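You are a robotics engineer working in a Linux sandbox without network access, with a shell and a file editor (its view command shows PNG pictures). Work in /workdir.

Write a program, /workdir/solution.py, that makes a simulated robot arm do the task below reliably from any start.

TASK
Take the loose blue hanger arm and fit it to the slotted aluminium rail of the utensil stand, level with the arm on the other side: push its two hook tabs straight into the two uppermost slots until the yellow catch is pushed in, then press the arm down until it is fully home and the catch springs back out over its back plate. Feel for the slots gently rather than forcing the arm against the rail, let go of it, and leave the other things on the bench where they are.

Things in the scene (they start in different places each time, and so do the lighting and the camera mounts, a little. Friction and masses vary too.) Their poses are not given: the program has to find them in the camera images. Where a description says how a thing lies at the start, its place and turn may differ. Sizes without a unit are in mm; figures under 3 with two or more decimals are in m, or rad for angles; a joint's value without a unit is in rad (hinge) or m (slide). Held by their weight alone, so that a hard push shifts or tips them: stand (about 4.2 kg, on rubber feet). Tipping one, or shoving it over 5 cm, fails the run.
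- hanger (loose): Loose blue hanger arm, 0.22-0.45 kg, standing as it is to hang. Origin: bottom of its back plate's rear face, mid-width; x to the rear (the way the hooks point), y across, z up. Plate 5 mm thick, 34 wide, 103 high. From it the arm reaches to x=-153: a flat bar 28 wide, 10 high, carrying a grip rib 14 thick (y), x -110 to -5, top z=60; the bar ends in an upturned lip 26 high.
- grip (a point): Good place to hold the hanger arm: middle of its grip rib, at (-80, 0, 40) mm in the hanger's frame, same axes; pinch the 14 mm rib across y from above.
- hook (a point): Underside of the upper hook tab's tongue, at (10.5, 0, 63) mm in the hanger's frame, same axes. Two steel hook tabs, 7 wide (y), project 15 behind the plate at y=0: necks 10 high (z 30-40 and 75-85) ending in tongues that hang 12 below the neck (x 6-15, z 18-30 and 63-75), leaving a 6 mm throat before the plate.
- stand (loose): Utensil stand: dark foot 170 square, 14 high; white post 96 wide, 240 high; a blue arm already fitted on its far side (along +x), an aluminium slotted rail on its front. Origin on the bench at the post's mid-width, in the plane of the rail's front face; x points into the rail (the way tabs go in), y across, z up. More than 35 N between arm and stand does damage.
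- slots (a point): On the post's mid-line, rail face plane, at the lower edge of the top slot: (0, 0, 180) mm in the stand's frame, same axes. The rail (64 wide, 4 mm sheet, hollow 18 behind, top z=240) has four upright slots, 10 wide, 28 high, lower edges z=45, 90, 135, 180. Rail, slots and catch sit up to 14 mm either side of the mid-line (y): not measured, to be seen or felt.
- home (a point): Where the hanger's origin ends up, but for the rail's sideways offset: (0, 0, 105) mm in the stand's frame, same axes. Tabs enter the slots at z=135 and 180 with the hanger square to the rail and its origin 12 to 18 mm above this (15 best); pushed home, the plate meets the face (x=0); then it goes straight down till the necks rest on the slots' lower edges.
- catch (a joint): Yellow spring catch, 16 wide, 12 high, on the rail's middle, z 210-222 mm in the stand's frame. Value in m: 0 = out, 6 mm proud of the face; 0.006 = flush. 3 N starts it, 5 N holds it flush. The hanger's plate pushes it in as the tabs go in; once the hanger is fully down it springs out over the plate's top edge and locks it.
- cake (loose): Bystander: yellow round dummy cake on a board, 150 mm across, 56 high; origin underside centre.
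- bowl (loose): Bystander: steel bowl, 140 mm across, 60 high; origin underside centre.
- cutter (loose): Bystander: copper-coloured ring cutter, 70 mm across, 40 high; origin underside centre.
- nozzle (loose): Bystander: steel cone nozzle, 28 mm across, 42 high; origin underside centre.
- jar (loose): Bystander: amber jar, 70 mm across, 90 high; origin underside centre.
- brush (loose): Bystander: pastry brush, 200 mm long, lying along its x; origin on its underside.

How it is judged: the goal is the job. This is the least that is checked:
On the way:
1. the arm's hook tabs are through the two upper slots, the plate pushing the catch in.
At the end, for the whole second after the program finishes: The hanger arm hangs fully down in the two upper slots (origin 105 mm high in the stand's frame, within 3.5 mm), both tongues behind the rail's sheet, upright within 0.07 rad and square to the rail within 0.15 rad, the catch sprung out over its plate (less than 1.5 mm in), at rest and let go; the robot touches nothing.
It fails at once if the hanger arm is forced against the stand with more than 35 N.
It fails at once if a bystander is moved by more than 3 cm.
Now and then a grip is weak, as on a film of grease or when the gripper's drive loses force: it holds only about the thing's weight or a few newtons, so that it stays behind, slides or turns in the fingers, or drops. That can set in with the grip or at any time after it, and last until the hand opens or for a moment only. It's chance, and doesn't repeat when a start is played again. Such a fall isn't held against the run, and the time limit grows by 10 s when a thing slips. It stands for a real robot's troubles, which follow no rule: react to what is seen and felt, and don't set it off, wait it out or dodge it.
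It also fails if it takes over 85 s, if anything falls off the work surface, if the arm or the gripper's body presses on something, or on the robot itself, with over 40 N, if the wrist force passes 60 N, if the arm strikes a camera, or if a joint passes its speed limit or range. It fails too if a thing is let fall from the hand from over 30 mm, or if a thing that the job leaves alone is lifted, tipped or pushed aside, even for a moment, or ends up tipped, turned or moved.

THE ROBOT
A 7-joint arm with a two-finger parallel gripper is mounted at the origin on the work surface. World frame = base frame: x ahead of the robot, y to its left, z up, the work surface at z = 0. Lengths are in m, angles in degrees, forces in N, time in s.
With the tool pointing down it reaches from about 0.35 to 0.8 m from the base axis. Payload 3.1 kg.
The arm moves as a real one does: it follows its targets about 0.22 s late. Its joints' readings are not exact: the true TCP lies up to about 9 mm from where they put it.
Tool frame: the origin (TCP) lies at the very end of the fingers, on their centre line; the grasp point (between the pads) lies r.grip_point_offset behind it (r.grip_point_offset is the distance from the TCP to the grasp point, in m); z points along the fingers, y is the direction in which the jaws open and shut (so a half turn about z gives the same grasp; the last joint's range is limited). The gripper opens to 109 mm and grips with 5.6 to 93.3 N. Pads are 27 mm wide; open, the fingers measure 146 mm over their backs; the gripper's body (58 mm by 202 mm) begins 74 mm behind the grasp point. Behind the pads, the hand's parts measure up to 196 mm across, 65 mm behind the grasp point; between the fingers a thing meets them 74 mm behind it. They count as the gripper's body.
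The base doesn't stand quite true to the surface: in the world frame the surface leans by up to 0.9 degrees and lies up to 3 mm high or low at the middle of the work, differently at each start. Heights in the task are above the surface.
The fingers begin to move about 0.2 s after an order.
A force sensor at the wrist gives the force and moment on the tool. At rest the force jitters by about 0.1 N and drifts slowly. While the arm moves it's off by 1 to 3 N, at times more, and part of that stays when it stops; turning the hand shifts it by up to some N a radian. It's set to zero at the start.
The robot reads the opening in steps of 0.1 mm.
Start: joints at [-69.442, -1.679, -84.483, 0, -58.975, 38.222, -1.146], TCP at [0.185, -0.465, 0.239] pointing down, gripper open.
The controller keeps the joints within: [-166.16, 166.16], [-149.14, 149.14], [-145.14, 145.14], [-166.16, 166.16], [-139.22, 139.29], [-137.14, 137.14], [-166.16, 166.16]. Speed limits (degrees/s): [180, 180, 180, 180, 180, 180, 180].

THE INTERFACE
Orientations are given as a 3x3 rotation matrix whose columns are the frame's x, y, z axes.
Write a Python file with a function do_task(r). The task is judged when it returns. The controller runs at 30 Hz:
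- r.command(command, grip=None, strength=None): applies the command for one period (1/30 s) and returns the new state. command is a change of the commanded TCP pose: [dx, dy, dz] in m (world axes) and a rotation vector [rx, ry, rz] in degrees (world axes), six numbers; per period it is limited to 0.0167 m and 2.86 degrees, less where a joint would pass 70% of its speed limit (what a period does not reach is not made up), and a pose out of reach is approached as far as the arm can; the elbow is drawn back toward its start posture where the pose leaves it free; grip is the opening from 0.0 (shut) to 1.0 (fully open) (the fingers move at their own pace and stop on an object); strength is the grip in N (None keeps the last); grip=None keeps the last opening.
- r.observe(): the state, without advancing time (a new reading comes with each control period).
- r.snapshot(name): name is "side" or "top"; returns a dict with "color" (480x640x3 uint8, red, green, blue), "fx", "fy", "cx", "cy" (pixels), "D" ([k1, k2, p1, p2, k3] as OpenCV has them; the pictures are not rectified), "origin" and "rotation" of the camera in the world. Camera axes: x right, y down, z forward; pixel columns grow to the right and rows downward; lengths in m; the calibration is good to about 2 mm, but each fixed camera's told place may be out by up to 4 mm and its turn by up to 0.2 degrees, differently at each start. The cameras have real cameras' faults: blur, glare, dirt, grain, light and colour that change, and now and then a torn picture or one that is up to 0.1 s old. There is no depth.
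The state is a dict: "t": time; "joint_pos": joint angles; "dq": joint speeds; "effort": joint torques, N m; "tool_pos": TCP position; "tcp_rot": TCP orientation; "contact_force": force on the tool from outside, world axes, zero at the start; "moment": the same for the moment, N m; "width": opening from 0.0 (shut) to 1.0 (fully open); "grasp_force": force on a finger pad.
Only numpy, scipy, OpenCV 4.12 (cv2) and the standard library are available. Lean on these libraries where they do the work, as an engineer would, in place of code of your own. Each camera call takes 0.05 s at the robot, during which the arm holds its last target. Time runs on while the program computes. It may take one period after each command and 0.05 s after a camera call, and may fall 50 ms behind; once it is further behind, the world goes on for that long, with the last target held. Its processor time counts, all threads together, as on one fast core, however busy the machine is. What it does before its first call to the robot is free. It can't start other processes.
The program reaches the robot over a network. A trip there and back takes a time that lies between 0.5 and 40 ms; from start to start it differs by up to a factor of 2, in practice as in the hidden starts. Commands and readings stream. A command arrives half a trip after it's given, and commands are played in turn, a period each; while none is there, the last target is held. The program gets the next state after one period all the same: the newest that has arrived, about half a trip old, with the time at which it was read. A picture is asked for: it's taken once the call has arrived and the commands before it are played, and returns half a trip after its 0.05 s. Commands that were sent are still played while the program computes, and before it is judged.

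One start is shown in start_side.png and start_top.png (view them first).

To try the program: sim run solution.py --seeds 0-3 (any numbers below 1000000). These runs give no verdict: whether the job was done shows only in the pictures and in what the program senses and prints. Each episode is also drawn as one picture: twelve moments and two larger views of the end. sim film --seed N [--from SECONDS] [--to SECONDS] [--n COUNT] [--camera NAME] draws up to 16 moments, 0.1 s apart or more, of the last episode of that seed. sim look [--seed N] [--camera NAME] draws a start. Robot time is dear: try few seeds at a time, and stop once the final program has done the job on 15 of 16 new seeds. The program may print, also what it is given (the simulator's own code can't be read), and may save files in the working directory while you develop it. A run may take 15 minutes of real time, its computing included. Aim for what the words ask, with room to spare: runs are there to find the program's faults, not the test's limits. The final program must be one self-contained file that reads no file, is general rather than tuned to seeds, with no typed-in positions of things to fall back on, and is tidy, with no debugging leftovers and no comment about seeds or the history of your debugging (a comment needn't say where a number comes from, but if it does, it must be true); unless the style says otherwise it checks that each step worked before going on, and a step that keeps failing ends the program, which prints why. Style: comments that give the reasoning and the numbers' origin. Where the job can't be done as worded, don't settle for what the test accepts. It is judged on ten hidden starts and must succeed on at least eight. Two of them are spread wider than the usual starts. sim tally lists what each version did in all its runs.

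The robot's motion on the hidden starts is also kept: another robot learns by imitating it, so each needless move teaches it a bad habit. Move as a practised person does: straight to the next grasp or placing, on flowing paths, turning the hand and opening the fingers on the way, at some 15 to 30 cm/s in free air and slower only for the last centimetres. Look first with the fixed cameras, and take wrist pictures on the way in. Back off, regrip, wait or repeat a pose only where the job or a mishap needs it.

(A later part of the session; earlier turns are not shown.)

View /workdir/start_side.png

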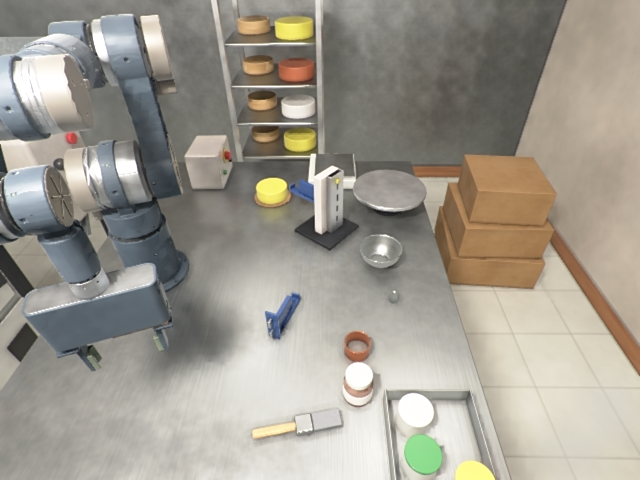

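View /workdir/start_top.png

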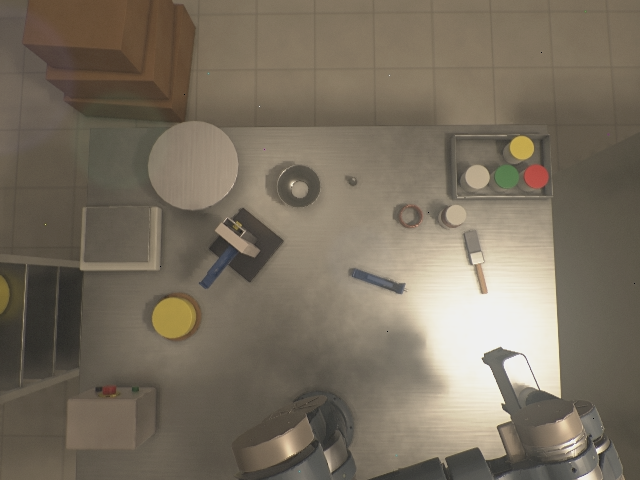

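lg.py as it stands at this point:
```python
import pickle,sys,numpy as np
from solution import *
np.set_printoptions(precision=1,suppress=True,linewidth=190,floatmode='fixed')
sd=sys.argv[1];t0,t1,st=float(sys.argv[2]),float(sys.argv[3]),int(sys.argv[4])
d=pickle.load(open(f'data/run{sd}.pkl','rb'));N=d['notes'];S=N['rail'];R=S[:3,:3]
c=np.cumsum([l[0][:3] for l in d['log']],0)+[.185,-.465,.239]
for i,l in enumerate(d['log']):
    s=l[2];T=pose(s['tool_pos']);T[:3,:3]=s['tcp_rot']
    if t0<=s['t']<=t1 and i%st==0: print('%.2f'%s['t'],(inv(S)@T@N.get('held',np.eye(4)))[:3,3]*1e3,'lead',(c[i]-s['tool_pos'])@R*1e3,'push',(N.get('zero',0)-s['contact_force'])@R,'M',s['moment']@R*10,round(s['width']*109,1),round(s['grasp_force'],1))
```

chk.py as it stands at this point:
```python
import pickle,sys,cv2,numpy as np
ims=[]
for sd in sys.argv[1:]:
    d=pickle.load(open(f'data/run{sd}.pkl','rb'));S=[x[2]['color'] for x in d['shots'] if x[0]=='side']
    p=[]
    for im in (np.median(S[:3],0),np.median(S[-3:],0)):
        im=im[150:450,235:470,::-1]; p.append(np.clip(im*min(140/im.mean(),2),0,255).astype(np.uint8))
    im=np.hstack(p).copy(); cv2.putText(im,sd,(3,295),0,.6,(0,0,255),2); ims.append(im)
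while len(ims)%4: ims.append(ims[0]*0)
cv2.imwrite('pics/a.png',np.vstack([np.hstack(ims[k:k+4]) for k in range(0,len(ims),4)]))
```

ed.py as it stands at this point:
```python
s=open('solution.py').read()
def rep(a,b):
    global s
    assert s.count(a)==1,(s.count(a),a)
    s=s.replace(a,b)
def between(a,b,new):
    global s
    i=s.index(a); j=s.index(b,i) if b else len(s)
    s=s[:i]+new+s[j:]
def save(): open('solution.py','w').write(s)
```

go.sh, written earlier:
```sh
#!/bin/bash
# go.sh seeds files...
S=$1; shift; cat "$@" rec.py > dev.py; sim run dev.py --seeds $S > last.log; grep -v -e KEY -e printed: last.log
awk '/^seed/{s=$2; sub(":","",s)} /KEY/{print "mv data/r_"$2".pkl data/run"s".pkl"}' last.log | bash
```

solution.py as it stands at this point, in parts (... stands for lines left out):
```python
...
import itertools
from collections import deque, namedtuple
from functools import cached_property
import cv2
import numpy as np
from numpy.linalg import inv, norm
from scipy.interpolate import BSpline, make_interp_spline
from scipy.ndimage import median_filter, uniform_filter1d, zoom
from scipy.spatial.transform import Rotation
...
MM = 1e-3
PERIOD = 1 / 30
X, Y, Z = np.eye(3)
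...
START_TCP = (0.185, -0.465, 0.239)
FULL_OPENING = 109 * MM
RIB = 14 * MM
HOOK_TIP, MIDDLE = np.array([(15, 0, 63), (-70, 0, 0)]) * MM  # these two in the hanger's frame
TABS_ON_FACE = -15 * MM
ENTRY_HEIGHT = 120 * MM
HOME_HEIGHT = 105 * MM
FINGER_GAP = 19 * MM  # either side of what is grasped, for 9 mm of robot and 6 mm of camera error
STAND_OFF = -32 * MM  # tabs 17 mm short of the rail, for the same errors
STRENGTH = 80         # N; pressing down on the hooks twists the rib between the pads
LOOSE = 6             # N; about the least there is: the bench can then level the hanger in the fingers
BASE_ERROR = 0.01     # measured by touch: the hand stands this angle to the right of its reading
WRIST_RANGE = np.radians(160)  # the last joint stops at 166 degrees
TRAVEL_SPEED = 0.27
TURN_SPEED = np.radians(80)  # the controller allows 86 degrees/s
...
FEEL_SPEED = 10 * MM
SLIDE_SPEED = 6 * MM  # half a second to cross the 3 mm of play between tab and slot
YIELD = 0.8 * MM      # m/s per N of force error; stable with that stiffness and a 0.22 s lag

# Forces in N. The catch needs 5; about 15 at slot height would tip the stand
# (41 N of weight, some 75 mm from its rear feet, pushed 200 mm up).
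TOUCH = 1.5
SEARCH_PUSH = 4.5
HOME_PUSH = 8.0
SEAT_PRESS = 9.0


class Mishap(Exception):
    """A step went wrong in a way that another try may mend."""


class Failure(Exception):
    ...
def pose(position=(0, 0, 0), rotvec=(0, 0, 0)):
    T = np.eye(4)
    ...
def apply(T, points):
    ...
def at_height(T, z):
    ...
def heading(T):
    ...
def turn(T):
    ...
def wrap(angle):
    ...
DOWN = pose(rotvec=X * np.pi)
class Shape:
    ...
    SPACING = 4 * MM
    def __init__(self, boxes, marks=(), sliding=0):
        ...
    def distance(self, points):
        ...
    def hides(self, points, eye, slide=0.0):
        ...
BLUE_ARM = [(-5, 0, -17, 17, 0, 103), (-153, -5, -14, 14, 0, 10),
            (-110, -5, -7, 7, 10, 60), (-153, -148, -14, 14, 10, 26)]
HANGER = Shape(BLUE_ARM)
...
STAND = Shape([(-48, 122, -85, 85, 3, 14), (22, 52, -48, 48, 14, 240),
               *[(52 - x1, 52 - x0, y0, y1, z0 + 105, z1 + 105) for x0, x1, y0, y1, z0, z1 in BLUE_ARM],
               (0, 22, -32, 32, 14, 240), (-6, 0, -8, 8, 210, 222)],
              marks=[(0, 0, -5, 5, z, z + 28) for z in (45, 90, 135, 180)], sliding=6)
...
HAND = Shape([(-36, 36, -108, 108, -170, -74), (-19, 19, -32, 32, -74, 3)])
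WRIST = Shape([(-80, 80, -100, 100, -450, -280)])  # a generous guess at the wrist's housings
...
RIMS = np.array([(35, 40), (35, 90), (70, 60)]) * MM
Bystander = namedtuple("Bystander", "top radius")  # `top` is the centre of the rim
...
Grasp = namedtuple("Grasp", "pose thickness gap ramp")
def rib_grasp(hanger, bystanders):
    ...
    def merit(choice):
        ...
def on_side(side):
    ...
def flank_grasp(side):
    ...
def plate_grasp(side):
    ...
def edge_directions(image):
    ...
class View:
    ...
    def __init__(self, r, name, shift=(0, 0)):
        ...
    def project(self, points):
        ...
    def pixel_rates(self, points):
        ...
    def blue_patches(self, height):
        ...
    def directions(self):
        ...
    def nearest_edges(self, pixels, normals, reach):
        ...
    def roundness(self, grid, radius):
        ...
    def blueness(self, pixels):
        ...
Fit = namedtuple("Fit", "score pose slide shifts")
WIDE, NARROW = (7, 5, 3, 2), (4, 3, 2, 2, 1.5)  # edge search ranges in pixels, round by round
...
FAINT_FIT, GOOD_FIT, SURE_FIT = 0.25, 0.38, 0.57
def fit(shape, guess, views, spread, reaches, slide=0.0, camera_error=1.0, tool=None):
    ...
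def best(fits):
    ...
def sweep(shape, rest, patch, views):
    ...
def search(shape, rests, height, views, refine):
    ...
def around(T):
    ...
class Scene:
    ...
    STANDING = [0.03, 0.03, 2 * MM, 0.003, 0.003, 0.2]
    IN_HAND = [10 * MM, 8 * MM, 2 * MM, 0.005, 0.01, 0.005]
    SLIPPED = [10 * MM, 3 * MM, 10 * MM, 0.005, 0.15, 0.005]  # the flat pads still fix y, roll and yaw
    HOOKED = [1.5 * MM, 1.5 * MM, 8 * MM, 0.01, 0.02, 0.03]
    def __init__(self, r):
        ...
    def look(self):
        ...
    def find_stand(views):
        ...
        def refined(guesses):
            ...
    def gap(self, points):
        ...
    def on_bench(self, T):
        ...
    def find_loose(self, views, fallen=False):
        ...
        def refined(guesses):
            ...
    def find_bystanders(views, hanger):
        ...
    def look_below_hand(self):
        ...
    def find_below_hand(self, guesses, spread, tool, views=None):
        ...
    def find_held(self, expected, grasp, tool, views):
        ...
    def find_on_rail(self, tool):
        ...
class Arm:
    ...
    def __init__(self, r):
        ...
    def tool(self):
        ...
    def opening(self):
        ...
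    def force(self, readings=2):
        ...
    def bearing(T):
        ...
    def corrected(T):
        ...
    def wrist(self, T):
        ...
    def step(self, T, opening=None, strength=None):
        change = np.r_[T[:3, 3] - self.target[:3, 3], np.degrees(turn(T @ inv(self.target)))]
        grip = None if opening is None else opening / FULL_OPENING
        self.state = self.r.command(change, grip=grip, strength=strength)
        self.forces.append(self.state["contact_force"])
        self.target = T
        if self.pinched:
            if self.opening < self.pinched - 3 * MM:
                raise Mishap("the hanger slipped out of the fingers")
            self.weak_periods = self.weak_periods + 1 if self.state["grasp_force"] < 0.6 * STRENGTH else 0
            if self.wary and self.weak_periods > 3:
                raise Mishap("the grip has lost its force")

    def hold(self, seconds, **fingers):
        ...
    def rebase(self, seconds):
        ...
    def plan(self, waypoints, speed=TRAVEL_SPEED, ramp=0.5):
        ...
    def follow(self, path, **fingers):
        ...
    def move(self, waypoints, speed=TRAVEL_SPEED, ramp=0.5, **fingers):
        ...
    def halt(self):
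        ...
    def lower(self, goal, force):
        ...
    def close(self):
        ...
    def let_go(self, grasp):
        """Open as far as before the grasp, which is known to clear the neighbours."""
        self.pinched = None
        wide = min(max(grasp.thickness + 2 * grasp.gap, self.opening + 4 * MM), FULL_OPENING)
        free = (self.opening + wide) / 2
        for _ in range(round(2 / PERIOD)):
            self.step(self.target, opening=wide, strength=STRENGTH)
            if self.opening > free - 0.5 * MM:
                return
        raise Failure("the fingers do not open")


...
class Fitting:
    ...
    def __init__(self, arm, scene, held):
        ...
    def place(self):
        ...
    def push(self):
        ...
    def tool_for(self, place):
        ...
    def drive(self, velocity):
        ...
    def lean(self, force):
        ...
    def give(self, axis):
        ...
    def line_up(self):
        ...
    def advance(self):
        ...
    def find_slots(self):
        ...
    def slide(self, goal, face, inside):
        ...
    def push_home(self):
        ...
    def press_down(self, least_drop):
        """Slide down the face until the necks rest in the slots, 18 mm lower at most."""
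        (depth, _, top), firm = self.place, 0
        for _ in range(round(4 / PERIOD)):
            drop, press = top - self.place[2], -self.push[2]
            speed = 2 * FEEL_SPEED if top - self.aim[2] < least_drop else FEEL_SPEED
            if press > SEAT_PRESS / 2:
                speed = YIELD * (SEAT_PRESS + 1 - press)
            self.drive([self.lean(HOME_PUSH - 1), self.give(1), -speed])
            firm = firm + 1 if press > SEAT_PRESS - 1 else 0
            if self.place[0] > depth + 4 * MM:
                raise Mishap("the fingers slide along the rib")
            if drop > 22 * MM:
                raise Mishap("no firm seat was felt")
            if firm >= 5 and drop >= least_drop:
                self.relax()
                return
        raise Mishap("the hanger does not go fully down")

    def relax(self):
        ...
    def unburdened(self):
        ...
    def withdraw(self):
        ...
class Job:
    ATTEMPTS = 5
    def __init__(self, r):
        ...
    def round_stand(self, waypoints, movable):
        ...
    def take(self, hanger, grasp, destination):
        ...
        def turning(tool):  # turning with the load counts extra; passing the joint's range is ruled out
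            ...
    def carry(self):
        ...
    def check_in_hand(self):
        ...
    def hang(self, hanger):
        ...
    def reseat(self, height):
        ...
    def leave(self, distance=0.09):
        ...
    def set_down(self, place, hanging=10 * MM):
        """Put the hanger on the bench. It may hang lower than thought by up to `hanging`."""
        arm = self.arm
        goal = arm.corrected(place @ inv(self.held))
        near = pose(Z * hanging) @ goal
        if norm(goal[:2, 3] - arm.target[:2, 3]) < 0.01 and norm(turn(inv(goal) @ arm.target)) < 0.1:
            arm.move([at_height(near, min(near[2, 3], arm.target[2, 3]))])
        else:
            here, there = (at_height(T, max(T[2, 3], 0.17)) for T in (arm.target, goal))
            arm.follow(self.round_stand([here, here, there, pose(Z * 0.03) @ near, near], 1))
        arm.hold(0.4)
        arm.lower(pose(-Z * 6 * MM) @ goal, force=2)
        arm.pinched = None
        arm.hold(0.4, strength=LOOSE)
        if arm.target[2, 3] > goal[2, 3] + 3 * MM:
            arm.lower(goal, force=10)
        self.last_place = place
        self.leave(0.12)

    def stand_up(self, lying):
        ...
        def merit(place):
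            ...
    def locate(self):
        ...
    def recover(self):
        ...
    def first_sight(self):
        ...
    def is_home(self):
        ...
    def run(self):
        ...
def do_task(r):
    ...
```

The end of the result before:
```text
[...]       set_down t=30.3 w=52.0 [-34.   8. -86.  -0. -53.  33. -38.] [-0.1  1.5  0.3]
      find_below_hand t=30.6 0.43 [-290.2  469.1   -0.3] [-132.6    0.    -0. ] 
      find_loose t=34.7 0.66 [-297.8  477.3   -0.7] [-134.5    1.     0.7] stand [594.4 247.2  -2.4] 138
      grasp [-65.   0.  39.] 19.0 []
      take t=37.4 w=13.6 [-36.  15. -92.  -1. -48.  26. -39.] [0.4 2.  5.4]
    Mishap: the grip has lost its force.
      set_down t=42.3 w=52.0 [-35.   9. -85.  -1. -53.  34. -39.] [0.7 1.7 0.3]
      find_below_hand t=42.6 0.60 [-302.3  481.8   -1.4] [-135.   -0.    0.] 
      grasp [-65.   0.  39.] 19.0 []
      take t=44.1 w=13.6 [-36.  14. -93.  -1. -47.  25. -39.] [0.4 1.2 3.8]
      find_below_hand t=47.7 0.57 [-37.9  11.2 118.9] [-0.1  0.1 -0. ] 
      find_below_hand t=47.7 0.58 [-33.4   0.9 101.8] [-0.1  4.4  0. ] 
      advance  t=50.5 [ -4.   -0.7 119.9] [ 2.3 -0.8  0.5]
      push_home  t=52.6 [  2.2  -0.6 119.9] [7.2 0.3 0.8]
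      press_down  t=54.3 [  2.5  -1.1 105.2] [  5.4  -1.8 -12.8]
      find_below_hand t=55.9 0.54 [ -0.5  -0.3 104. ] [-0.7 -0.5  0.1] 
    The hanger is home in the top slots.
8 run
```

```bash
cd /workdir; python3 lg.py 105 4.4 9.2 5 | cut -c1-140; echo; python3 lg.py 105 17 21.5 6| cut -c1-140; echo 106; python3 lg.py 106 5.5 10 4| cut -c1-140; echo 107;  python3 lg.py 107 11 16 6| cut -c1-140; echo;python3 lg.py 107 37.3 41.5 4| cut -c1-140; cat > pk.py <<'E'
import pickle,sys,numpy as np
for sd in sys.argv[1:]:
    L=[l[2] for l in pickle.load(open(f'data/run{sd}.pkl','rb'))['log']];s=max(L,key=lambda s:np.linalg.norm(s['contact_force']))
    print(sd,'peak at %.1f'%s['t'],s['contact_force'].round(),'max|q|',np.abs([s['joint_pos'] for s in L]).max(0).round())
E
python3 pk.py 105 106 107; python3 chk.py $(seq 100 107)
```

View /workdir/pics/a.png

```text
4.50 [-239.6  353.3   -1.0] lead [ 0.5  0.5 -1.0] push [-0.2 -1.7 -4.7] M [ 1.2 -0.5  0.3] 13.6 80.0
4.67 [-239.7  353.3   -1.0] lead [0.6 0.5 6.8] push [-1.1 -1.3 -9.6] M [ 0.6 -2.3  0.4] 13.6 80.0
4.83 [-237.2  354.5    0.1] lead [-1.7 -0.5 26.9] push [-0.6 -0.7  2.2] M [-0.7  0.3  0.4] 13.6 80.0
5.00 [-237.5  354.4   18.2] lead [ 0.5 -3.6 40.6] push [-0.0 -0.6  1.2] M [-0.7  0.8  0.4] 13.6 80.0
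5.17 [-238.1  351.2   48.2] lead [  8.9 -14.8  42.1] push [-0.9 -0.6 -0.4] M [0.3 0.5 0.4] 13.6 80.0
5.33 [-232.8  339.4   79.5] lead [ 17.6 -29.3  30.9] push [ 0.4 -1.7  0.2] M [0.4 0.6 0.5] 13.6 80.0
5.50 [-220.6  316.5  102.7] lead [ 25.3 -44.2  15.5] push [-0.2 -2.4 -0.6] M [0.6 0.5 0.5] 13.6 80.0
5.67 [-202.9  282.3  115.9] lead [ 28.9 -50.8   4.3] push [ 0.1 -0.7 -0.3] M [ 0.2 -0.1  0.4] 13.6 80.0
5.83 [-181.1  243.2  120.8] lead [ 28.7 -52.9   0.2] push [-0.5 -1.1  0.6] M [-0.2 -0.1  0.4] 13.9 33.2
6.00 [-159.7  202.4  122.0] lead [ 28.9 -53.3  -1.1] push [ 0.5 -1.6  0.4] M [-0.3  0.1  0.5] 13.6 80.0
6.17 [-138.0  161.3  122.1] lead [ 29.4 -53.2  -1.5] push [-0.5 -0.7 -0.5] M [-0.4  0.2  0.3] 13.6 80.0
6.33 [-116.0  120.5  121.6] lead [ 30.7 -52.5  -1.4] push [ 0.1 -0.7  0.2] M [-0.5  0.3  0.3] 13.6 80.0
6.50 [-93.0  80.4 120.9] lead [ 30.4 -46.2  -0.9] push [ 0.4 -0.9 -0.1] M [-0.7  0.3  0.2] 13.6 80.0
6.67 [-69.6  44.9 119.8] lead [ 23.0 -32.8  -0.1] push [ 0.2 -0.6 -1.4] M [-1.3 -0.4  0.3] 13.6 80.0
6.83 [-51.0  19.7 119.1] lead [ 13.3 -18.1   0.6] push [-0.1 -0.2 -0.1] M [-1.3 -0.3  0.3] 13.6 80.0
7.00 [-40.0   5.5 118.8] lead [ 3.6 -5.6  0.9] push [-0.3  0.9  0.2] M [-1.2 -0.4  0.2] 13.6 80.0
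7.17 [-37.4   1.1 119.2] lead [ 0.9 -1.7  0.4] push [ 0.1 -0.3 -0.2] M [-0.5  0.0  0.2] 13.6 80.0
7.59 [-36.4  -0.6 119.2] lead [ 0.1 -0.1  0.4] push [ 0.0 -0.6 -0.2] M [-0.2  0.1  0.3] 13.6 80.0
7.76 [-36.1  -0.8 119.1] lead [ 3.4 -0.1  0.6] push [-0.0 -0.4 -0.1] M [-0.1  0.3  0.3] 13.6 80.0
7.92 [-33.6  -1.3 118.9] lead [7.3 0.0 1.1] push [ 0.6  0.1 -0.1] M [-0.3  0.5  0.2] 13.6 80.0
8.09 [-27.8  -1.5 119.3] lead [ 6.7 -0.0  1.0] push [ 0.1 -0.3  0.5] M [-0.2  0.3  0.3] 13.6 80.0
8.26 [-22.5  -2.0 120.1] lead [3.2 0.4 0.2] push [-0.6 -0.1  0.6] M [-0.2 -0.0  0.2] 13.6 80.0
8.43 [-19.8  -1.9 120.0] lead [2.2 0.3 0.4] push [ 0.2 -0.3  0.0] M [-0.1  0.3  0.2] 13.6 80.0
8.59 [-18.0  -1.8 119.9] lead [2.1 0.2 0.5] push [0.1 0.2 0.1] M [-0.0  0.4 -0.0] 13.6 80.0
8.76 [-16.6  -2.0 119.9] lead [2.3 0.3 0.5] push [ 1.8 -0.7  0.2] M [0.4 3.5 0.3] 13.6 80.0
8.93 [-16.3  -2.2 120.0] lead [1.0 0.6 0.4] push [ 5.5 -0.6  0.6] M [ 1.4 11.6  0.6] 13.6 80.0
9.09 [-16.3  -2.4 120.1] lead [0.9 1.7 0.5] push [ 6.0 -0.5  0.2] M [ 0.7 11.6  0.3] 13.6 80.0

17.19 [ -8.2   1.9 124.9] lead [0.3 1.7 1.0] push [ 4.1  0.1 -8.6] M [-1.5  0.4 -0.3] 13.6 80.0
17.39 [ -8.2   1.9 125.0] lead [0.4 2.7 1.5] push [ 4.4  0.9 -7.4] M [-3.1  1.8 -0.6] 13.6 80.0
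17.59 [ -7.8   2.4 125.3] lead [0.0 3.1 1.7] push [ 4.1  4.2 -3.1] M [-9.1  5.6 -3.0] 13.6 80.0
17.79 [ -7.8   2.5 125.5] lead [0.1 4.0 2.0] push [ 3.4  6.5 -0.9] M [-13.3   5.6  -4.7] 13.6 80.1
17.99 [ -7.8   2.6 125.7] lead [ 0.2 -1.5  0.3] push [2.8 6.3 0.6] M [-13.2   5.5  -5.0] 13.6 80.1
18.19 [ -7.8   2.4 125.3] lead [ 0.5 -2.2  1.2] push [ 3.6  1.4 -4.2] M [-5.4  3.8 -1.4] 13.6 80.0
18.39 [ -7.1   2.3 125.3] lead [-0.1 -3.0  1.7] push [ 3.8 -0.8 -2.7] M [0.0 5.2 0.6] 13.6 80.0
18.59 [ -6.7   0.9 125.4] lead [ 0.2 -1.7  1.8] push [ 3.9 -1.4 -0.9] M [1.7 5.7 1.1] 13.6 80.0
18.79 [ -6.2  -0.4 125.8] lead [ 0.4 -0.5  1.4] push [ 3.9 -1.0  0.1] M [1.0 6.9 0.9] 13.6 80.0
18.99 [ -5.5  -0.7 125.8] lead [ 0.4 -0.2  1.4] push [ 4.0 -1.2  0.5] M [1.7 7.5 1.0] 13.6 80.0
19.19 [ -5.0  -0.8 126.6] lead [ 0.6 -0.0  0.5] push [ 4.5 -2.5  1.4] M [3.6 8.9 1.9] 13.6 80.0
19.39 [ -4.4  -0.8 126.8] lead [0.6 0.1 0.2] push [ 5.0 -2.0  1.1] M [3.9 9.2 1.8] 13.6 80.0
19.59 [ -3.9  -0.8 126.7] lead [0.6 0.3 0.2] push [ 5.0 -2.6  0.7] M [4.2 9.4 2.0] 13.6 80.0
19.79 [ -3.5  -0.8 126.7] lead [0.8 0.6 0.1] push [ 5.1 -2.3  0.9] M [4.2 9.8 1.9] 13.6 80.0
19.99 [ -3.1  -0.8 126.7] lead [0.8 0.7 0.0] push [ 5.2 -1.6  0.9] M [ 3.7 10.0  1.5] 13.6 80.0
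20.19 [ -3.0  -0.9 126.7] lead [ 1.1  0.8 -0.1] push [ 6.4 -1.7  1.0] M [ 3.9 12.2  1.6] 13.6 80.0
20.39 [ -2.9  -0.9 126.7] lead [ 1.2  0.9 -2.1] push [ 7.4 -1.7  1.0] M [ 4.5 14.1  1.7] 13.6 80.0
20.59 [ -2.8  -0.9 125.9] lead [ 1.0  1.0 -5.3] push [ 7.6 -2.4 -2.2] M [ 5.0 11.3  2.0] 13.6 80.0
20.79 [ -2.7  -1.0 124.4] lead [ 0.8  1.3 -6.7] push [  6.8  -3.2 -10.1] M [7.1 5.4 2.5] 13.6 80.0
20.99 [ -2.7  -1.1 123.7] lead [ 0.8  1.8 -5.5] push [  6.3  -4.3 -17.8] M [10.0 -0.5  3.2] 13.6 80.0
21.19 [ -2.6  -1.1 123.5] lead [ 0.8  2.4 -3.9] push [  6.5  -4.1 -18.9] M [ 9.8 -0.9  3.4] 13.6 80.0
21.39 [ -2.5  -1.1 123.7] lead [ 0.8  2.8 -2.9] push [  6.5  -3.4 -14.8] M [8.2 1.2 2.6] 13.6 80.0
106
5.51 [-275.4  307.5    0.2] lead [ 0.5  0.6 -1.4] push [ 0.8 -2.0 -2.7] M [ 0.1 -0.4 -0.2] 30.2 0.0
5.64 [-275.0  307.5   -0.2] lead [ 0.2  0.6 -0.9] push [ 0.5 -2.2 -6.0] M [ 1.1 -2.0 -0.0] 13.6 80.0
5.78 [-275.1  307.5   -0.2] lead [0.2 0.6 4.3] push [-0.2 -2.4 -9.4] M [ 0.9 -4.0  0.0] 13.6 80.0
5.91 [-274.8  307.7   -0.6] lead [-0.0  0.2 18.4] push [ 2.2 -1.5 -1.2] M [-0.3  1.4 -0.2] 13.9 7.8
6.04 [-272.4  309.1    6.8] lead [-2.3 -1.0 11.2] push [-0.3 -2.1 -1.0] M [ 0.4 -2.9 -0.2] 13.9 7.6
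6.17 [-276.2  306.6   15.5] lead [1.2 1.3 2.1] push [ 1.5 -1.1 -2.8] M [-0.3 -1.0 -0.1] 13.9 7.6
6.31 [-275.2  307.2   16.6] lead [0.4 0.8 1.1] push [ 1.4 -1.6 -2.7] M [-0.4  0.7 -0.3] 13.9 7.6
6.44 [-274.4  307.7   16.7] lead [-0.4  0.3  1.1] push [ 1.4 -1.3 -2.0] M [-0.5  0.6 -0.3] 13.9 7.6
6.58 [-274.0  307.9   16.8] lead [-0.7  0.1  1.1] push [ 1.3 -1.5 -1.7] M [-0.2  0.6 -0.2] 13.9 7.6
6.71 [-274.0  307.9   17.0] lead [-0.7  0.1  0.8] push [ 1.3 -1.8 -1.7] M [ 0.6  0.2 -0.1] 13.9 7.6
6.84 [-274.1  307.9   17.2] lead [-0.7  0.1  0.6] push [ 1.0 -1.7 -1.7] M [ 0.5 -0.1 -0.1] 13.9 7.6
6.97 [-274.1  307.9   17.2] lead [-0.7  0.1  0.6] push [ 1.1 -1.9 -1.7] M [ 0.6 -0.3 -0.2] 13.9 7.6
7.11 [-274.1  307.9   17.2] lead [-0.7  0.1  0.6] push [ 0.9 -1.9 -1.7] M [ 0.6 -0.4 -0.1] 13.9 7.6
7.24 [-274.1  307.8   17.3] lead [-0.7  0.2  0.2] push [ 0.8 -2.0 -1.6] M [ 0.5 -0.6 -0.1] 13.9 7.6
7.38 [-274.1  307.8   17.3] lead [-0.7  0.2 -1.5] push [ 1.0 -1.8 -1.7] M [ 0.6 -0.7 -0.1] 13.9 7.6
7.51 [-274.1  307.8   17.3] lead [-0.7  0.2 -3.4] push [ 0.9 -2.2 -2.1] M [ 1.0 -1.1 -0.1] 13.9 7.6
7.64 [-274.7  307.3   16.2] lead [-0.1  0.7 -4.4] push [ 0.0 -1.5 -3.6] M [-0.4 -3.0 -0.1] 14.0 7.6
7.78 [-274.6  307.5   13.4] lead [-0.2  0.5 -3.6] push [ 0.5 -1.5 -3.1] M [-0.2 -1.8 -0.2] 13.9 7.6
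7.91 [-274.5  307.6   11.0] lead [-0.3  0.4 -3.2] push [ 0.4 -1.7 -3.4] M [-0.1 -1.4  0.0] 13.9 7.6
8.04 [-274.5  307.6    8.9] lead [-0.3  0.4 -3.1] push [ 0.8 -1.5 -3.4] M [ 0.0 -1.2  0.0] 13.9 7.6
8.18 [-274.5  307.7    6.9] lead [-0.3  0.4 -3.0] push [ 1.0 -1.2 -3.3] M [ 0.1 -1.0 -0.1] 13.9 7.6
8.31 [-274.5  307.7    4.8] lead [-0.3  0.4 -3.0] push [ 1.1 -1.3 -3.4] M [ 0.1 -0.8  0.0] 13.9 7.6
8.44 [-274.5  307.8    2.8] lead [-0.3  0.4 -2.9] push [ 0.9 -1.4 -3.4] M [ 0.0 -0.6  0.1] 13.9 7.6
8.57 [-274.5  307.8    0.8] lead [-0.3  0.3 -2.9] push [ 1.2 -2.0 -3.0] M [ 0.2 -0.5  0.0] 13.9 7.6
8.71 [-274.5  307.8   -1.2] lead [-0.3  0.3 -2.9] push [ 0.8 -1.5 -3.4] M [ 0.2 -0.4  0.1] 13.9 7.6
8.84 [-274.5  307.9   -3.1] lead [-0.4  0.3 -2.9] push [ 1.3 -2.2 -3.4] M [ 0.3 -0.3  0.0] 13.9 7.6
8.97 [-274.5  307.9   -5.1] lead [-0.3  0.3 -1.9] push [ 1.1 -1.6 -3.0] M [ 0.3 -0.2 -0.1] 13.9 7.6
9.11 [-274.6  308.0   -5.6] lead [-0.2  0.2 -1.4] push [ -0.6  -2.9 -11.9] M [ 2.3 -4.7 -0.2] 14.0 6.0
9.24 [-274.6  308.0   -5.6] lead [-0.2  0.2 -1.4] push [ -1.2  -3.1 -16.3] M [ 2.9 -6.5 -0.3] 14.0 6.0
9.38 [-274.6  307.9   -5.6] lead [-0.2  0.2 -1.4] push [ -1.6  -3.5 -17.0] M [ 3.4 -6.7 -0.3] 14.0 6.0
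9.51 [-274.6  307.9   -5.6] lead [-0.2  0.2 -1.4] push [ -1.3  -3.5 -17.4] M [ 3.4 -7.6 -0.1] 13.6 80.0
9.64 [-275.6  307.3   -6.6] lead [ 0.7  0.8 -0.6] push [ 3.0 -0.3 -2.7] M [-1.2  1.4 -0.2] 18.0 0.0
9.78 [-274.4  308.1   -8.1] lead [-0.4  0.1  1.5] push [ 1.1 -1.1 -2.0] M [-0.3  0.2 -0.1] 42.0 0.0
9.91 [-274.3  308.2   -8.1] lead [-0.5  0.0  8.6] push [ 1.1 -1.3 -2.4] M [ 0.1 -0.3 -0.1] 51.4 0.0
107
11.18 [ -2.2   0.9 119.4] lead [0.9 0.4 0.4] push [ 1.7 -0.3  0.5] M [-0.1  3.2 -0.8] 13.8 57.0
11.38 [ -0.9   1.0 119.5] lead [0.6 0.3 0.4] push [1.1 0.1 0.5] M [-0.6  1.8 -0.8] 13.8 57.0
11.57 [ -0.4   1.0 119.3] lead [1.2 0.3 0.5] push [ 1.9 -0.1  0.5] M [-0.7  3.0 -0.8] 13.8 57.0
11.78 [  0.7   1.2 119.3] lead [1.1 0.1 0.5] push [ 1.7 -0.1  0.4] M [-0.2  3.1 -0.8] 13.8 57.0
11.97 [  1.7   1.2 119.4] lead [1.1 0.1 0.5] push [ 1.4 -0.1  0.6] M [-0.3  3.1 -0.8] 13.8 57.0
12.18 [  2.5   1.1 119.4] lead [1.4 0.2 0.4] push [ 2.9 -0.7  0.6] M [ 0.6  6.1 -0.5] 13.8 57.0
12.38 [  3.1   1.0 119.5] lead [1.4 0.2 0.3] push [ 4.0 -0.7  0.1] M [ 1.1  8.8 -0.4] 13.8 57.0
12.57 [  4.3   0.8 119.6] lead [0.9 0.5 0.2] push [ 4.4 -1.1 -0.2] M [ 1.1  9.4 -0.2] 13.8 57.0
12.78 [  5.2   0.8 119.6] lead [0.6 0.6 0.3] push [ 4.4 -0.4 -0.5] M [ 0.2  9.5 -0.4] 13.8 57.0
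12.97 [  5.8   0.7 119.5] lead [0.5 0.6 0.3] push [ 4.6 -0.0 -0.5] M [-0.6  9.5 -0.6] 13.8 57.0
13.18 [  6.5   0.9 119.5] lead [0.4 0.5 0.4] push [ 4.2  0.3 -0.6] M [-1.2  9.5 -0.9] 13.8 57.0
13.38 [  7.1   1.0 119.5] lead [0.3 0.4 0.5] push [ 4.3  0.3 -0.6] M [-1.4  9.4 -1.0] 13.8 57.0
13.57 [  7.7   1.0 119.5] lead [0.3 0.4 0.5] push [ 4.1  0.3 -0.9] M [-1.4  9.4 -0.9] 13.8 57.0
13.78 [  8.4   1.1 119.5] lead [0.3 0.3 0.5] push [ 4.5  0.3 -0.7] M [-1.3  9.2 -0.9] 13.8 57.0
13.97 [  8.9   1.2 119.5] lead [0.3 0.2 0.6] push [ 4.5  0.3 -0.7] M [-1.1  9.4 -0.8] 13.8 57.0
14.18 [  9.5   1.2 119.6] lead [0.2 0.2 0.5] push [ 4.4  0.2 -0.9] M [-0.9  9.4 -0.9] 13.8 57.0
14.38 [ 10.1   1.2 119.6] lead [0.3 0.2 0.5] push [ 4.4 -0.2 -0.7] M [-0.7  9.4 -0.7] 13.8 57.0
14.57 [ 10.5   1.2 119.6] lead [0.4 0.2 0.6] push [ 4.9 -0.2 -0.6] M [ 0.1 11.0 -0.6] 13.6 80.0
14.78 [ 10.5   1.2 119.6] lead [0.8 0.2 0.5] push [ 6.6 -0.5 -0.3] M [ 1.0 14.4 -0.5] 13.6 80.0
14.97 [ 10.5   1.1 119.6] lead [ 0.7  0.3 -2.8] push [ 7.1 -0.6 -1.1] M [ 1.8 16.2 -0.3] 13.6 80.0
15.18 [ 10.5   0.7 117.9] lead [ 0.6  0.6 -5.2] push [ 7.2 -0.0 -1.3] M [-0.3 15.7 -0.7] 13.6 80.0
15.38 [ 10.4   0.6 116.5] lead [ 0.6  0.8 -6.7] push [  6.4  -2.2 -10.9] M [ 3.8 11.5  0.4] 13.6 80.0
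15.57 [ 10.2   0.2 115.8] lead [ 0.8  1.5 -5.4] push [  5.9  -3.6 -18.5] M [6.4 5.6 1.1] 13.6 80.0
15.78 [ 10.2   0.1 115.8] lead [ 0.9  2.0 -3.9] push [  5.7  -3.5 -19.9] M [6.7 5.1 1.0] 13.6 80.0
15.97 [ 10.3   0.1 115.8] lead [ 1.0  2.4 -2.4] push [  5.8  -3.0 -17.1] M [5.8 6.0 0.9] 13.6 80.0

37.30 [-286.3  469.6   -0.2] lead [ 0.3  0.3 -1.0] push [ 0.9  1.4 -2.9] M [-0.4 -1.1  0.5] 18.7 0.0
37.43 [-286.6  469.7   -0.3] lead [0.5 0.2 0.8] push [ 0.9  0.9 -6.8] M [ 1.5 -1.5  0.2] 13.6 80.0
37.57 [-286.7  469.7   -0.7] lead [ 0.6  0.3 10.7] push [ 2.0  1.0 -3.4] M [1.3 1.8 0.4] 13.9 14.5
37.70 [-283.8  469.9    0.5] lead [-2.2  0.2 13.0] push [1.5 1.5 0.2] M [-0.4 -0.1  0.2] 13.9 13.5
37.83 [-286.0  469.8    9.4] lead [-0.1  0.3  4.3] push [ 2.1  1.6 -1.8] M [-0.3  0.2  0.4] 13.9 13.5
37.97 [-286.9  469.8   12.7] lead [0.8 0.3 1.1] push [ 1.9  1.5 -1.6] M [-0.3  0.7  0.2] 13.9 13.5
38.10 [-285.9  469.9   12.6] lead [-0.2  0.2  1.0] push [ 2.0  1.6 -1.8] M [0.1 1.1 0.2] 13.9 13.5
38.23 [-285.4  470.0   12.6] lead [-0.7  0.1  1.0] push [ 1.8  1.7 -1.0] M [0.1 0.5 0.3] 13.9 13.5
38.37 [-285.3  470.0   12.7] lead [-0.7  0.1  0.9] push [ 1.6  1.3 -0.7] M [0.1 0.2 0.4] 13.9 13.5
38.50 [-285.3  470.0   12.9] lead [-0.7  0.1  0.7] push [ 1.0  1.3 -0.4] M [ 0.1 -0.3  0.5] 13.9 13.5
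38.63 [-285.4  469.9   13.0] lead [-0.7  0.1  0.6] push [ 1.1  1.4 -0.4] M [-0.1 -0.3  0.4] 13.9 13.5
38.77 [-285.5  469.9   13.0] lead [-0.6  0.1  0.5] push [ 1.3  1.4 -0.4] M [-0.0 -0.3  0.5] 13.9 13.5
38.90 [-285.5  470.0   13.1] lead [-0.5  0.1  0.4] push [ 1.2  1.5 -0.4] M [ 0.0 -0.4  0.4] 13.9 13.5
39.03 [-285.5  469.9   13.1] lead [-0.5  0.1 -1.0] push [ 1.2  1.2 -0.3] M [-0.0 -0.4  0.4] 13.9 13.5
39.17 [-285.5  469.9   13.1] lead [-0.5  0.1 -3.0] push [ 1.3  1.4 -0.6] M [ 0.0 -0.4  0.5] 13.9 13.5
39.30 [-286.3  469.8   13.0] lead [0.3 1.0 0.5] push [ 0.7  1.4 -3.5] M [ 0.0 -1.6  0.3] 13.9 13.5
39.43 [-287.0  469.8   12.5] lead [0.9 1.0 1.0] push [ -0.5   1.1 -10.1] M [ 0.3 -4.0  0.3] 13.9 6.0
39.57 [-287.0  469.8   12.6] lead [0.9 1.0 1.0] push [ 0.4  1.3 -5.1] M [ 0.1 -2.0  0.4] 13.9 6.0
39.70 [-286.8  469.8   12.6] lead [0.8 1.0 1.0] push [ 1.5  1.3 -1.0] M [-0.0  0.7  0.5] 13.9 6.0
39.83 [-286.2  469.9   12.6] lead [ 0.1  0.9 -0.0] push [ 1.7  1.4 -0.6] M [-0.3  0.6  0.3] 13.9 6.0
39.97 [-285.8  469.9   12.5] lead [-0.2  0.7 -1.9] push [ 1.5  1.4 -1.5] M [-0.3  0.5  0.4] 13.9 6.0
40.10 [-285.9  470.0   12.5] lead [-0.2  0.6 -3.9] push [ 1.8  2.2 -4.6] M [-2.1  0.4  0.4] 13.9 6.0
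40.23 [-285.8  470.0   12.2] lead [-0.2  0.4 -5.6] push [ -0.7   2.7 -13.9] M [-2.5 -5.3  0.3] 13.9 6.0
40.37 [-285.9  469.9   10.2] lead [-0.2  0.4 -5.5] push [ -0.2   2.8 -13.9] M [-3.1 -4.6  0.2] 14.0 6.0
40.50 [-286.0  469.9    8.3] lead [-0.1  0.3 -5.5] push [ -0.5   2.6 -13.9] M [-3.0 -4.4  0.2] 14.0 6.0
40.63 [-286.0  469.9    6.3] lead [-0.1  0.2 -5.5] push [ -0.0   2.5 -14.3] M [-3.3 -4.4  0.1] 14.0 6.0
40.77 [-286.0  469.8    4.4] lead [-0.1  0.2 -5.2] push [ -0.2   2.8 -13.7] M [-3.2 -4.5  0.2] 14.0 6.0
40.90 [-286.3  469.9    3.0] lead [ 0.2  0.1 -4.2] push [ -0.9   1.9 -20.2] M [-0.1 -6.7  0.0] 13.6 80.0
41.03 [-286.3  469.9    3.0] lead [ 0.2  0.1 -4.2] push [ -3.0   2.2 -26.0] M [ -0.9 -10.1   0.1] 13.6 80.0
41.17 [-285.0  470.2   -1.1] lead [-1.1 -0.2 -0.2] push [ 0.2  1.0 -1.7] M [-0.1 -1.2  0.4] 27.6 0.0
41.30 [-285.1  470.1   -1.5] lead [-1.0 -0.2  3.3] push [ 1.5  1.0 -2.6] M [-0.0 -0.3  0.3] 49.0 0.0
41.43 [-284.8  470.1   -1.8] lead [-1.6 -0.2 14.6] push [ 1.4  1.4 -1.6] M [-0.0 -0.4  0.3] 51.8 0.0
105 peak at 21.2 [ 1. -8. 16.] max|q| [69. 34. 88.  0. 60. 52. 65.]
106 peak at 9.6 [-4. -1. 15.] max|q| [69. 17. 94.  0. 61. 41. 67.]
107 peak at 40.9 [-0.  6. 27.] max|q| [ 69.  35.  95.   1.  59.  53. 124.]
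```

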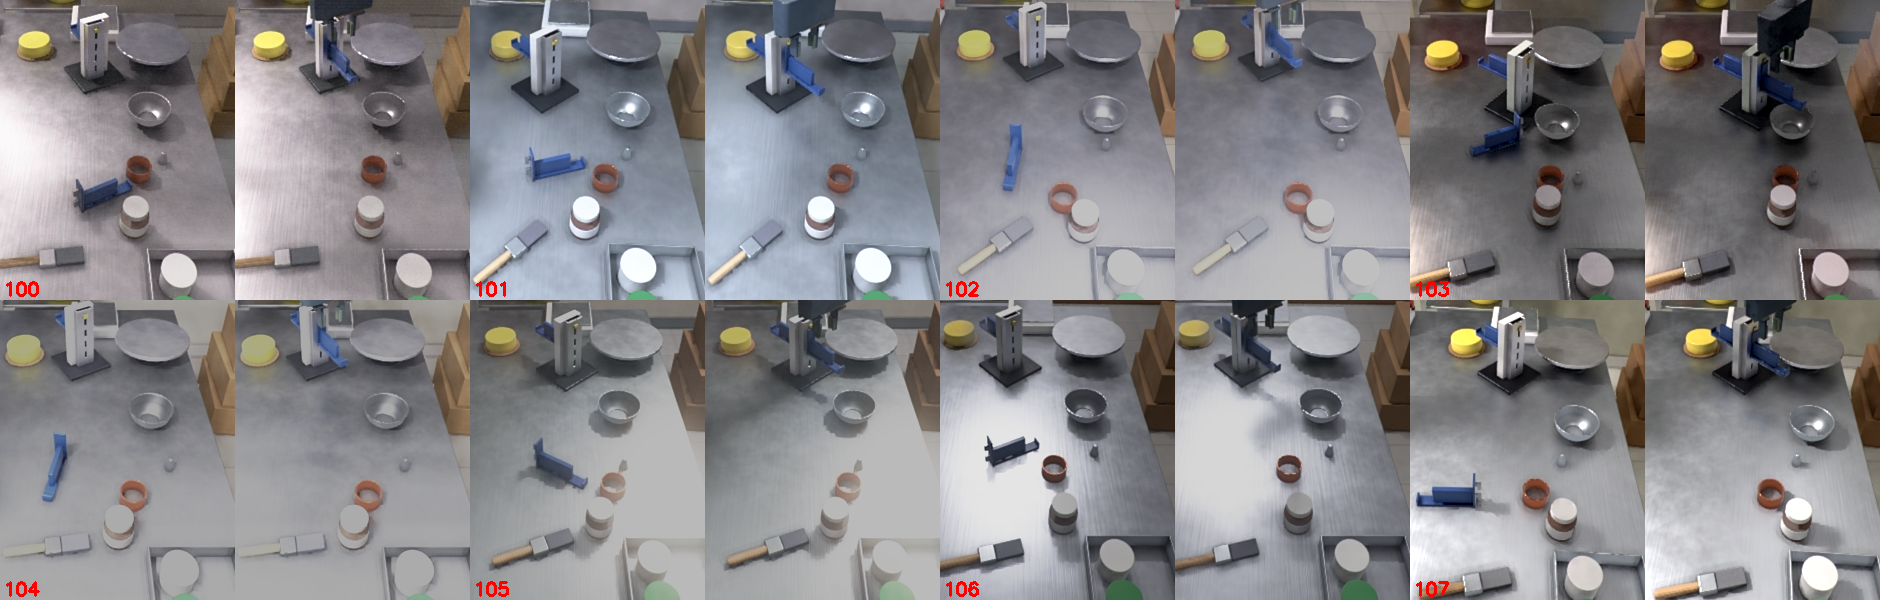

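```bash
cd /workdir; python3 - <<'E'
import pickle,numpy as np
for sd in [0,1,2,3,4,5,13,14,15,16,17,19,25,100,101,102,103,104]:
    L=pickle.load(open(f'data/run{sd}.pkl','rb'))['log'];g=np.array([l[2]['grasp_force'] for l in L]);i=np.flatnonzero(g>70);print(sd,g[i[0]+1:i[-1]].min().round(1),end=' | ')
from ed import *
rep("< 0.6 * STRENGTH","< 0.85 * STRENGTH");rep("self.weak_periods > 3","self.weak_periods > 1")
rep('''            self.weak_periods = self.weak_periods''','''            # A sound grip's force is steady. Even a brief sag lets the hanger turn too far to fit.
            self.weak_periods = self.weak_periods''')
rep("self.step(self.target, opening=wide, strength=STRENGTH)","self.step(self.target, opening=wide)")
rep("arm.lower(goal, force=10)","arm.lower(goal, force=5)  # just over the hanger's weight")
rep("pose(-Z * 6 * MM) @ goal","pose(-Z * 4 * MM) @ goal")
rep("SEAT_PRESS = 9.0","SEAT_PRESS = 8.0  # well above the 2 N or so of friction on the way down")
between("        (depth, _, top), firm","    def relax",'''        (depth, _, top), firm, landed = self.place, 0, False
        for _ in range(round(5 / PERIOD)):
            drop, press = top - self.place[2], -self.push[2]
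            if press > SEAT_PRESS / 2 and not landed:
                self.aim[2] += 1 * MM  # take back some of the target's lead
            landed = press > SEAT_PRESS / (4 if landed else 2)
            speed = YIELD * (SEAT_PRESS + 1 - press) if landed else 1.2 * FEEL_SPEED
            self.drive([self.lean(HOME_PUSH - 1), self.give(1), -speed])
            firm = firm + 1 if press > SEAT_PRESS - 1 else 0
            if self.place[0] > depth + 4 * MM or drop > 22 * MM:
                raise Mishap("no firm seat was felt")
            if firm >= 5 and drop >= least_drop:
                self.relax()
                return
            if firm >= 20:
                break
        raise Mishap("the hanger does not go fully down")

''')
save()
E
echo; md5sum solution.py; ./go.sh 200-207 solution.py trace.py | grep -v -e drawn -e ' take' -e grasp | sed 's/(forces smoothed.*limit)//'
```

```text
0 80.0 | 1 80.0 | 2 80.0 | 3 79.9 | 4 80.0 | 5 80.0 | 13 79.9 | 14 80.0 | 15 80.0 | 16 79.9 | 17 80.0 | 19 80.0 | 25 80.0 | 100 79.9 | 101 80.0 | 102 80.0 | 103 79.9 | 104 80.0 | 
6001ad2e7065e3b8aed7c54a5eecaa80  solution.py
seed 200: ran (17.3 s, 0.91 s of it while the program computed)
  peaks : {'wrist_N': 9.82, 'joint_speed': 0.39}
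      find_loose t=1.2 0.65 [-162.4  160.    -0.2] [-117.1   -0.     0.1] stand [672.8  86.4   3.4] 122
      find_below_hand t=7.7 0.66 [-37.2   6.2 118.2] [ 0.  0. -0.] 
      find_below_hand t=7.8 0.67 [-31.1  -0.5 108.5] [-0.   0.9  0. ] 
      advance  t=10.5 [ -4.   -0.5 119.9] [ 2.  -0.2  0.3]
      push_home  t=12.5 [  2.1  -0.4 119.9] [ 7.  -0.5  0.9]
      press_down  t=14.4 [  2.3  -0.9 105.8] [  6.2  -2.7 -10.7]
      find_below_hand t=16.0 0.57 [ -0.4  -0.1 106.2] [-0.3 -0.8 -0.1] 
    The hanger is home in the top slots.
seed 201: ran (17.9 s, 0.89 s of it while the program computed)
  peaks : {'wrist_N': 9.79, 'joint_speed': 0.4}
      find_loose t=1.2 0.65 [-127.9  243.6   -0.6] [-145.9   -0.     0. ] stand [654.2 159.2  -0.2] 134
      find_below_hand t=8.0 0.61 [-40.7   0.7 117.8] [0.  0.1 0. ] 
      find_below_hand t=8.1 0.63 [-40.6  -0.2 115. ] [-0.   1.1  0.1] 
      advance  t=10.8 [ -4.3  -0.7 120.2] [ 2.4 -0.   0.1]
      push_home  t=13.0 [  1.9  -0.6 120.1] [ 7.2 -0.3  1.2]
      press_down  t=15.0 [  2.1  -1.2 104.1] [  4.9  -1.9 -11.5]
      find_below_hand t=16.6 0.58 [ -0.4  -0.1 105.7] [ 0.1 -1.  -0.1] 
    The hanger is home in the top slots.
seed 202: ran (46.62 s, 7.96 s of it while the program computed)
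  peaks : {'wrist_N': 12.42, 'joint_speed': 0.3}
      find_loose t=2.0 0.54 [-163.7  248.    -0.5] [-49.9  -0.   -0. ] stand [462.4  77.   -0.5] 137
    Mishap: the grip has lost its force.
      set_down t=11.8 w=52.0 [-34.   1. -94.   0. -55.  30.  58.] [-0.3  0.2  0. ]
      find_below_hand t=12.0 0.32 [-164.9  247.9   -0.1] [-48.7  -0.   -0. ] 
      find_loose t=18.1 0.52 [-165.3  244.7   -2.2] [-49.9  -0.1  -1.4] stand [462.4  77.   -0.5] 137
    Mishap: the grip has lost its force.
      set_down t=25.3 w=52.0 [-35.  -0. -96.   1. -55.  28.  57.] [-0.2  0.3 -0.2]
      find_below_hand t=25.5 0.32 [-167.7  245.3   -0.1] [-49.  -0.  -0.] 
      find_loose t=31.6 0.55 [-167.2  243.5   -2.8] [-49.3   0.4  -1.1] stand [462.4  77.   -0.5] 137
      find_below_hand t=36.9 0.66 [-36.4   1.7 119. ] [-0.2 -0.3 -0. ] 
      find_below_hand t=37.0 0.66 [-33.4  -1.  117. ] [-0.1 -1.2 -0. ] 
      advance  t=39.7 [ -3.8  -0.6 120. ] [ 2.2 -0.4  0.2]
      push_home  t=41.7 [  2.1  -0.6 120.1] [ 7.1 -0.3 -0.3]
      press_down  t=43.7 [  2.   -1.1 103. ] [  5.6  -1.8 -13.4]
      find_below_hand t=45.3 0.55 [ -0.5  -0.6 103.8] [-0.6 -0.5 -0.1] 
    The hanger is home in the top slots.
seed 203: ran (17.17 s, 0.8 s of it while the program computed)
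  peaks : {'wrist_N': 10.78, 'joint_speed': 0.52}
      find_loose t=1.1 0.70 [-229.4  347.8    0.6] [138.3   0.    0. ] stand [624.2 133.8   0.5] 124
      find_below_hand t=7.8 0.67 [-30.6   1.  118.7] [0.  0.1 0. ] 
      find_below_hand t=7.8 0.67 [-30.1   0.4 117.5] [0.  0.4 0. ] 
      advance  t=10.1 [ -5.9  -0.7 120. ] [ 2.7 -0.6  0.2]
      push_home  t=12.4 [  0.2  -0.6 119.9] [ 7.2 -0.   1.1]
      press_down  t=14.3 [  0.2  -0.9 105.2] [  6.7  -3.1 -11.4]
      find_below_hand t=15.9 0.58 [ -1.2  -1.6 104.6] [-0.3 -1.2  0.2] 
    The hanger is home in the top slots.
seed 204: ran (17.1 s, 1.03 s of it while the program computed)
  peaks : {'wrist_N': 10.02, 'joint_speed': 0.55}
      find_loose t=1.4 0.68 [-236.6  382.3    0.8] [111.3   0.   -0.1] stand [609.8 166.2   1.1] 123
      find_below_hand t=7.5 0.69 [-42.4   2.9 118.1] [ 0. -0.  0.] 
      find_below_hand t=7.5 0.69 [-38.5  -1.4 111.2] [0.  0.9 0.1] 
      advance  t=9.3 [-14.7  -0.6 119.9] [ 1.8 -0.3  0.2]
      advance  t=10.4 [ -6.1  -0.2 119.8] [ 2.6 -1.4  0.4]
      push_home  t=12.4 [  0.1  -0.1 119.7] [ 7.  -0.1  0.2]
      press_down  t=14.2 [  0.3  -0.4 106.4] [  5.7  -2.5 -11.3]
      find_below_hand t=15.8 0.63 [ -0.7  -1.1 105.9] [-0.1 -1.2  0.3] 
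    The hanger is home in the top slots.
seed 205: ran (16.41 s, 0.81 s of it while the program computed)
  peaks : {'wrist_N': 9.67, 'joint_speed': 0.31}
      find_loose t=1.1 0.61 [-302.2  246.1   -0.3] [-55.8   0.    0. ] stand [646.  155.5   1.8] 122
      find_below_hand t=7.4 0.67 [-40.1   5.7 118.5] [-0.  -0.1 -0. ] 
      find_below_hand t=7.4 0.67 [-32.9  -0.7 110.9] [-0.  -0.2  0. ] 
      advance  t=9.8 [ -7.4  -0.4 119.9] [ 2.  -1.   0.3]
      push_home  t=11.7 [ -1.5  -0.3 119.9] [ 7.2 -1.2  0.6]
      press_down  t=13.5 [ -1.5  -0.7 106. ] [  6.5  -3.1 -10.9]
      find_below_hand t=15.1 0.62 [ -0.9  -1.  104.6] [ 0.5 -1.   0.2] 
    The hanger is home in the top slots.
seed 206: ran (17.47 s, 0.87 s of it while the program computed)
  peaks : {'wrist_N': 9.42, 'joint_speed': 0.33}
      find_loose t=1.1 0.67 [-192.8  169.5   -1.4] [-78.3  -0.    0. ] stand [658.5 186.8  -0.3] 126
      find_below_hand t=7.2 0.63 [-39.6   4.5 119.1] [-0.1 -0.   0. ] 
      find_below_hand t=7.3 0.63 [-35.2   0.3 115. ] [-0.  -0.3  0. ] 
      advance  t=8.9 [-14.3  -0.6 119.9] [ 1.6 -0.6  0.1]
      advance  t=10.9 [ -5.3   3.4 119.3] [2.9 1.5 0.3]
      push_home  t=12.7 [  0.6   2.9 119.4] [ 7.2 -1.5  0.6]
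      press_down  t=14.6 [  0.5   1.9 105.2] [ 6.2 -2.  -9.6]
      find_below_hand t=16.2 0.53 [  0.1   0.1 104.1] [ 0.  -0.6 -0.1] 
    The hanger is home in the top slots.
seed 207: ran (16.62 s, 0.89 s of it while the program computed)
  peaks : {'wrist_N': 11.23, 'joint_speed': 0.33}
      find_loose t=1.2 0.63 [-249.8  178.4    0.3] [29.3  0.   0. ] stand [438.3 258.2   2.3] 133
      find_below_hand t=7.3 0.65 [-36.    4.2 117.9] [-0.  -0.1 -0. ] 
      find_below_hand t=7.4 0.65 [-31.6  -0.9 109. ] [-0.   1.6  0. ] 
      advance  t=9.9 [ -4.9  -0.3 119.8] [ 1.8 -0.1  0.3]
      push_home  t=11.8 [  1.2  -0.3 119.8] [ 7.2 -1.   0.6]
      press_down  t=13.7 [  1.2  -1.3 104.8] [  6.9  -2.5 -12.2]
      find_below_hand t=15.3 0.63 [ -0.5  -0.8 103.1] [-0.1 -0.5  0.2] 
    The hanger is home in the top slots.
8 run
```

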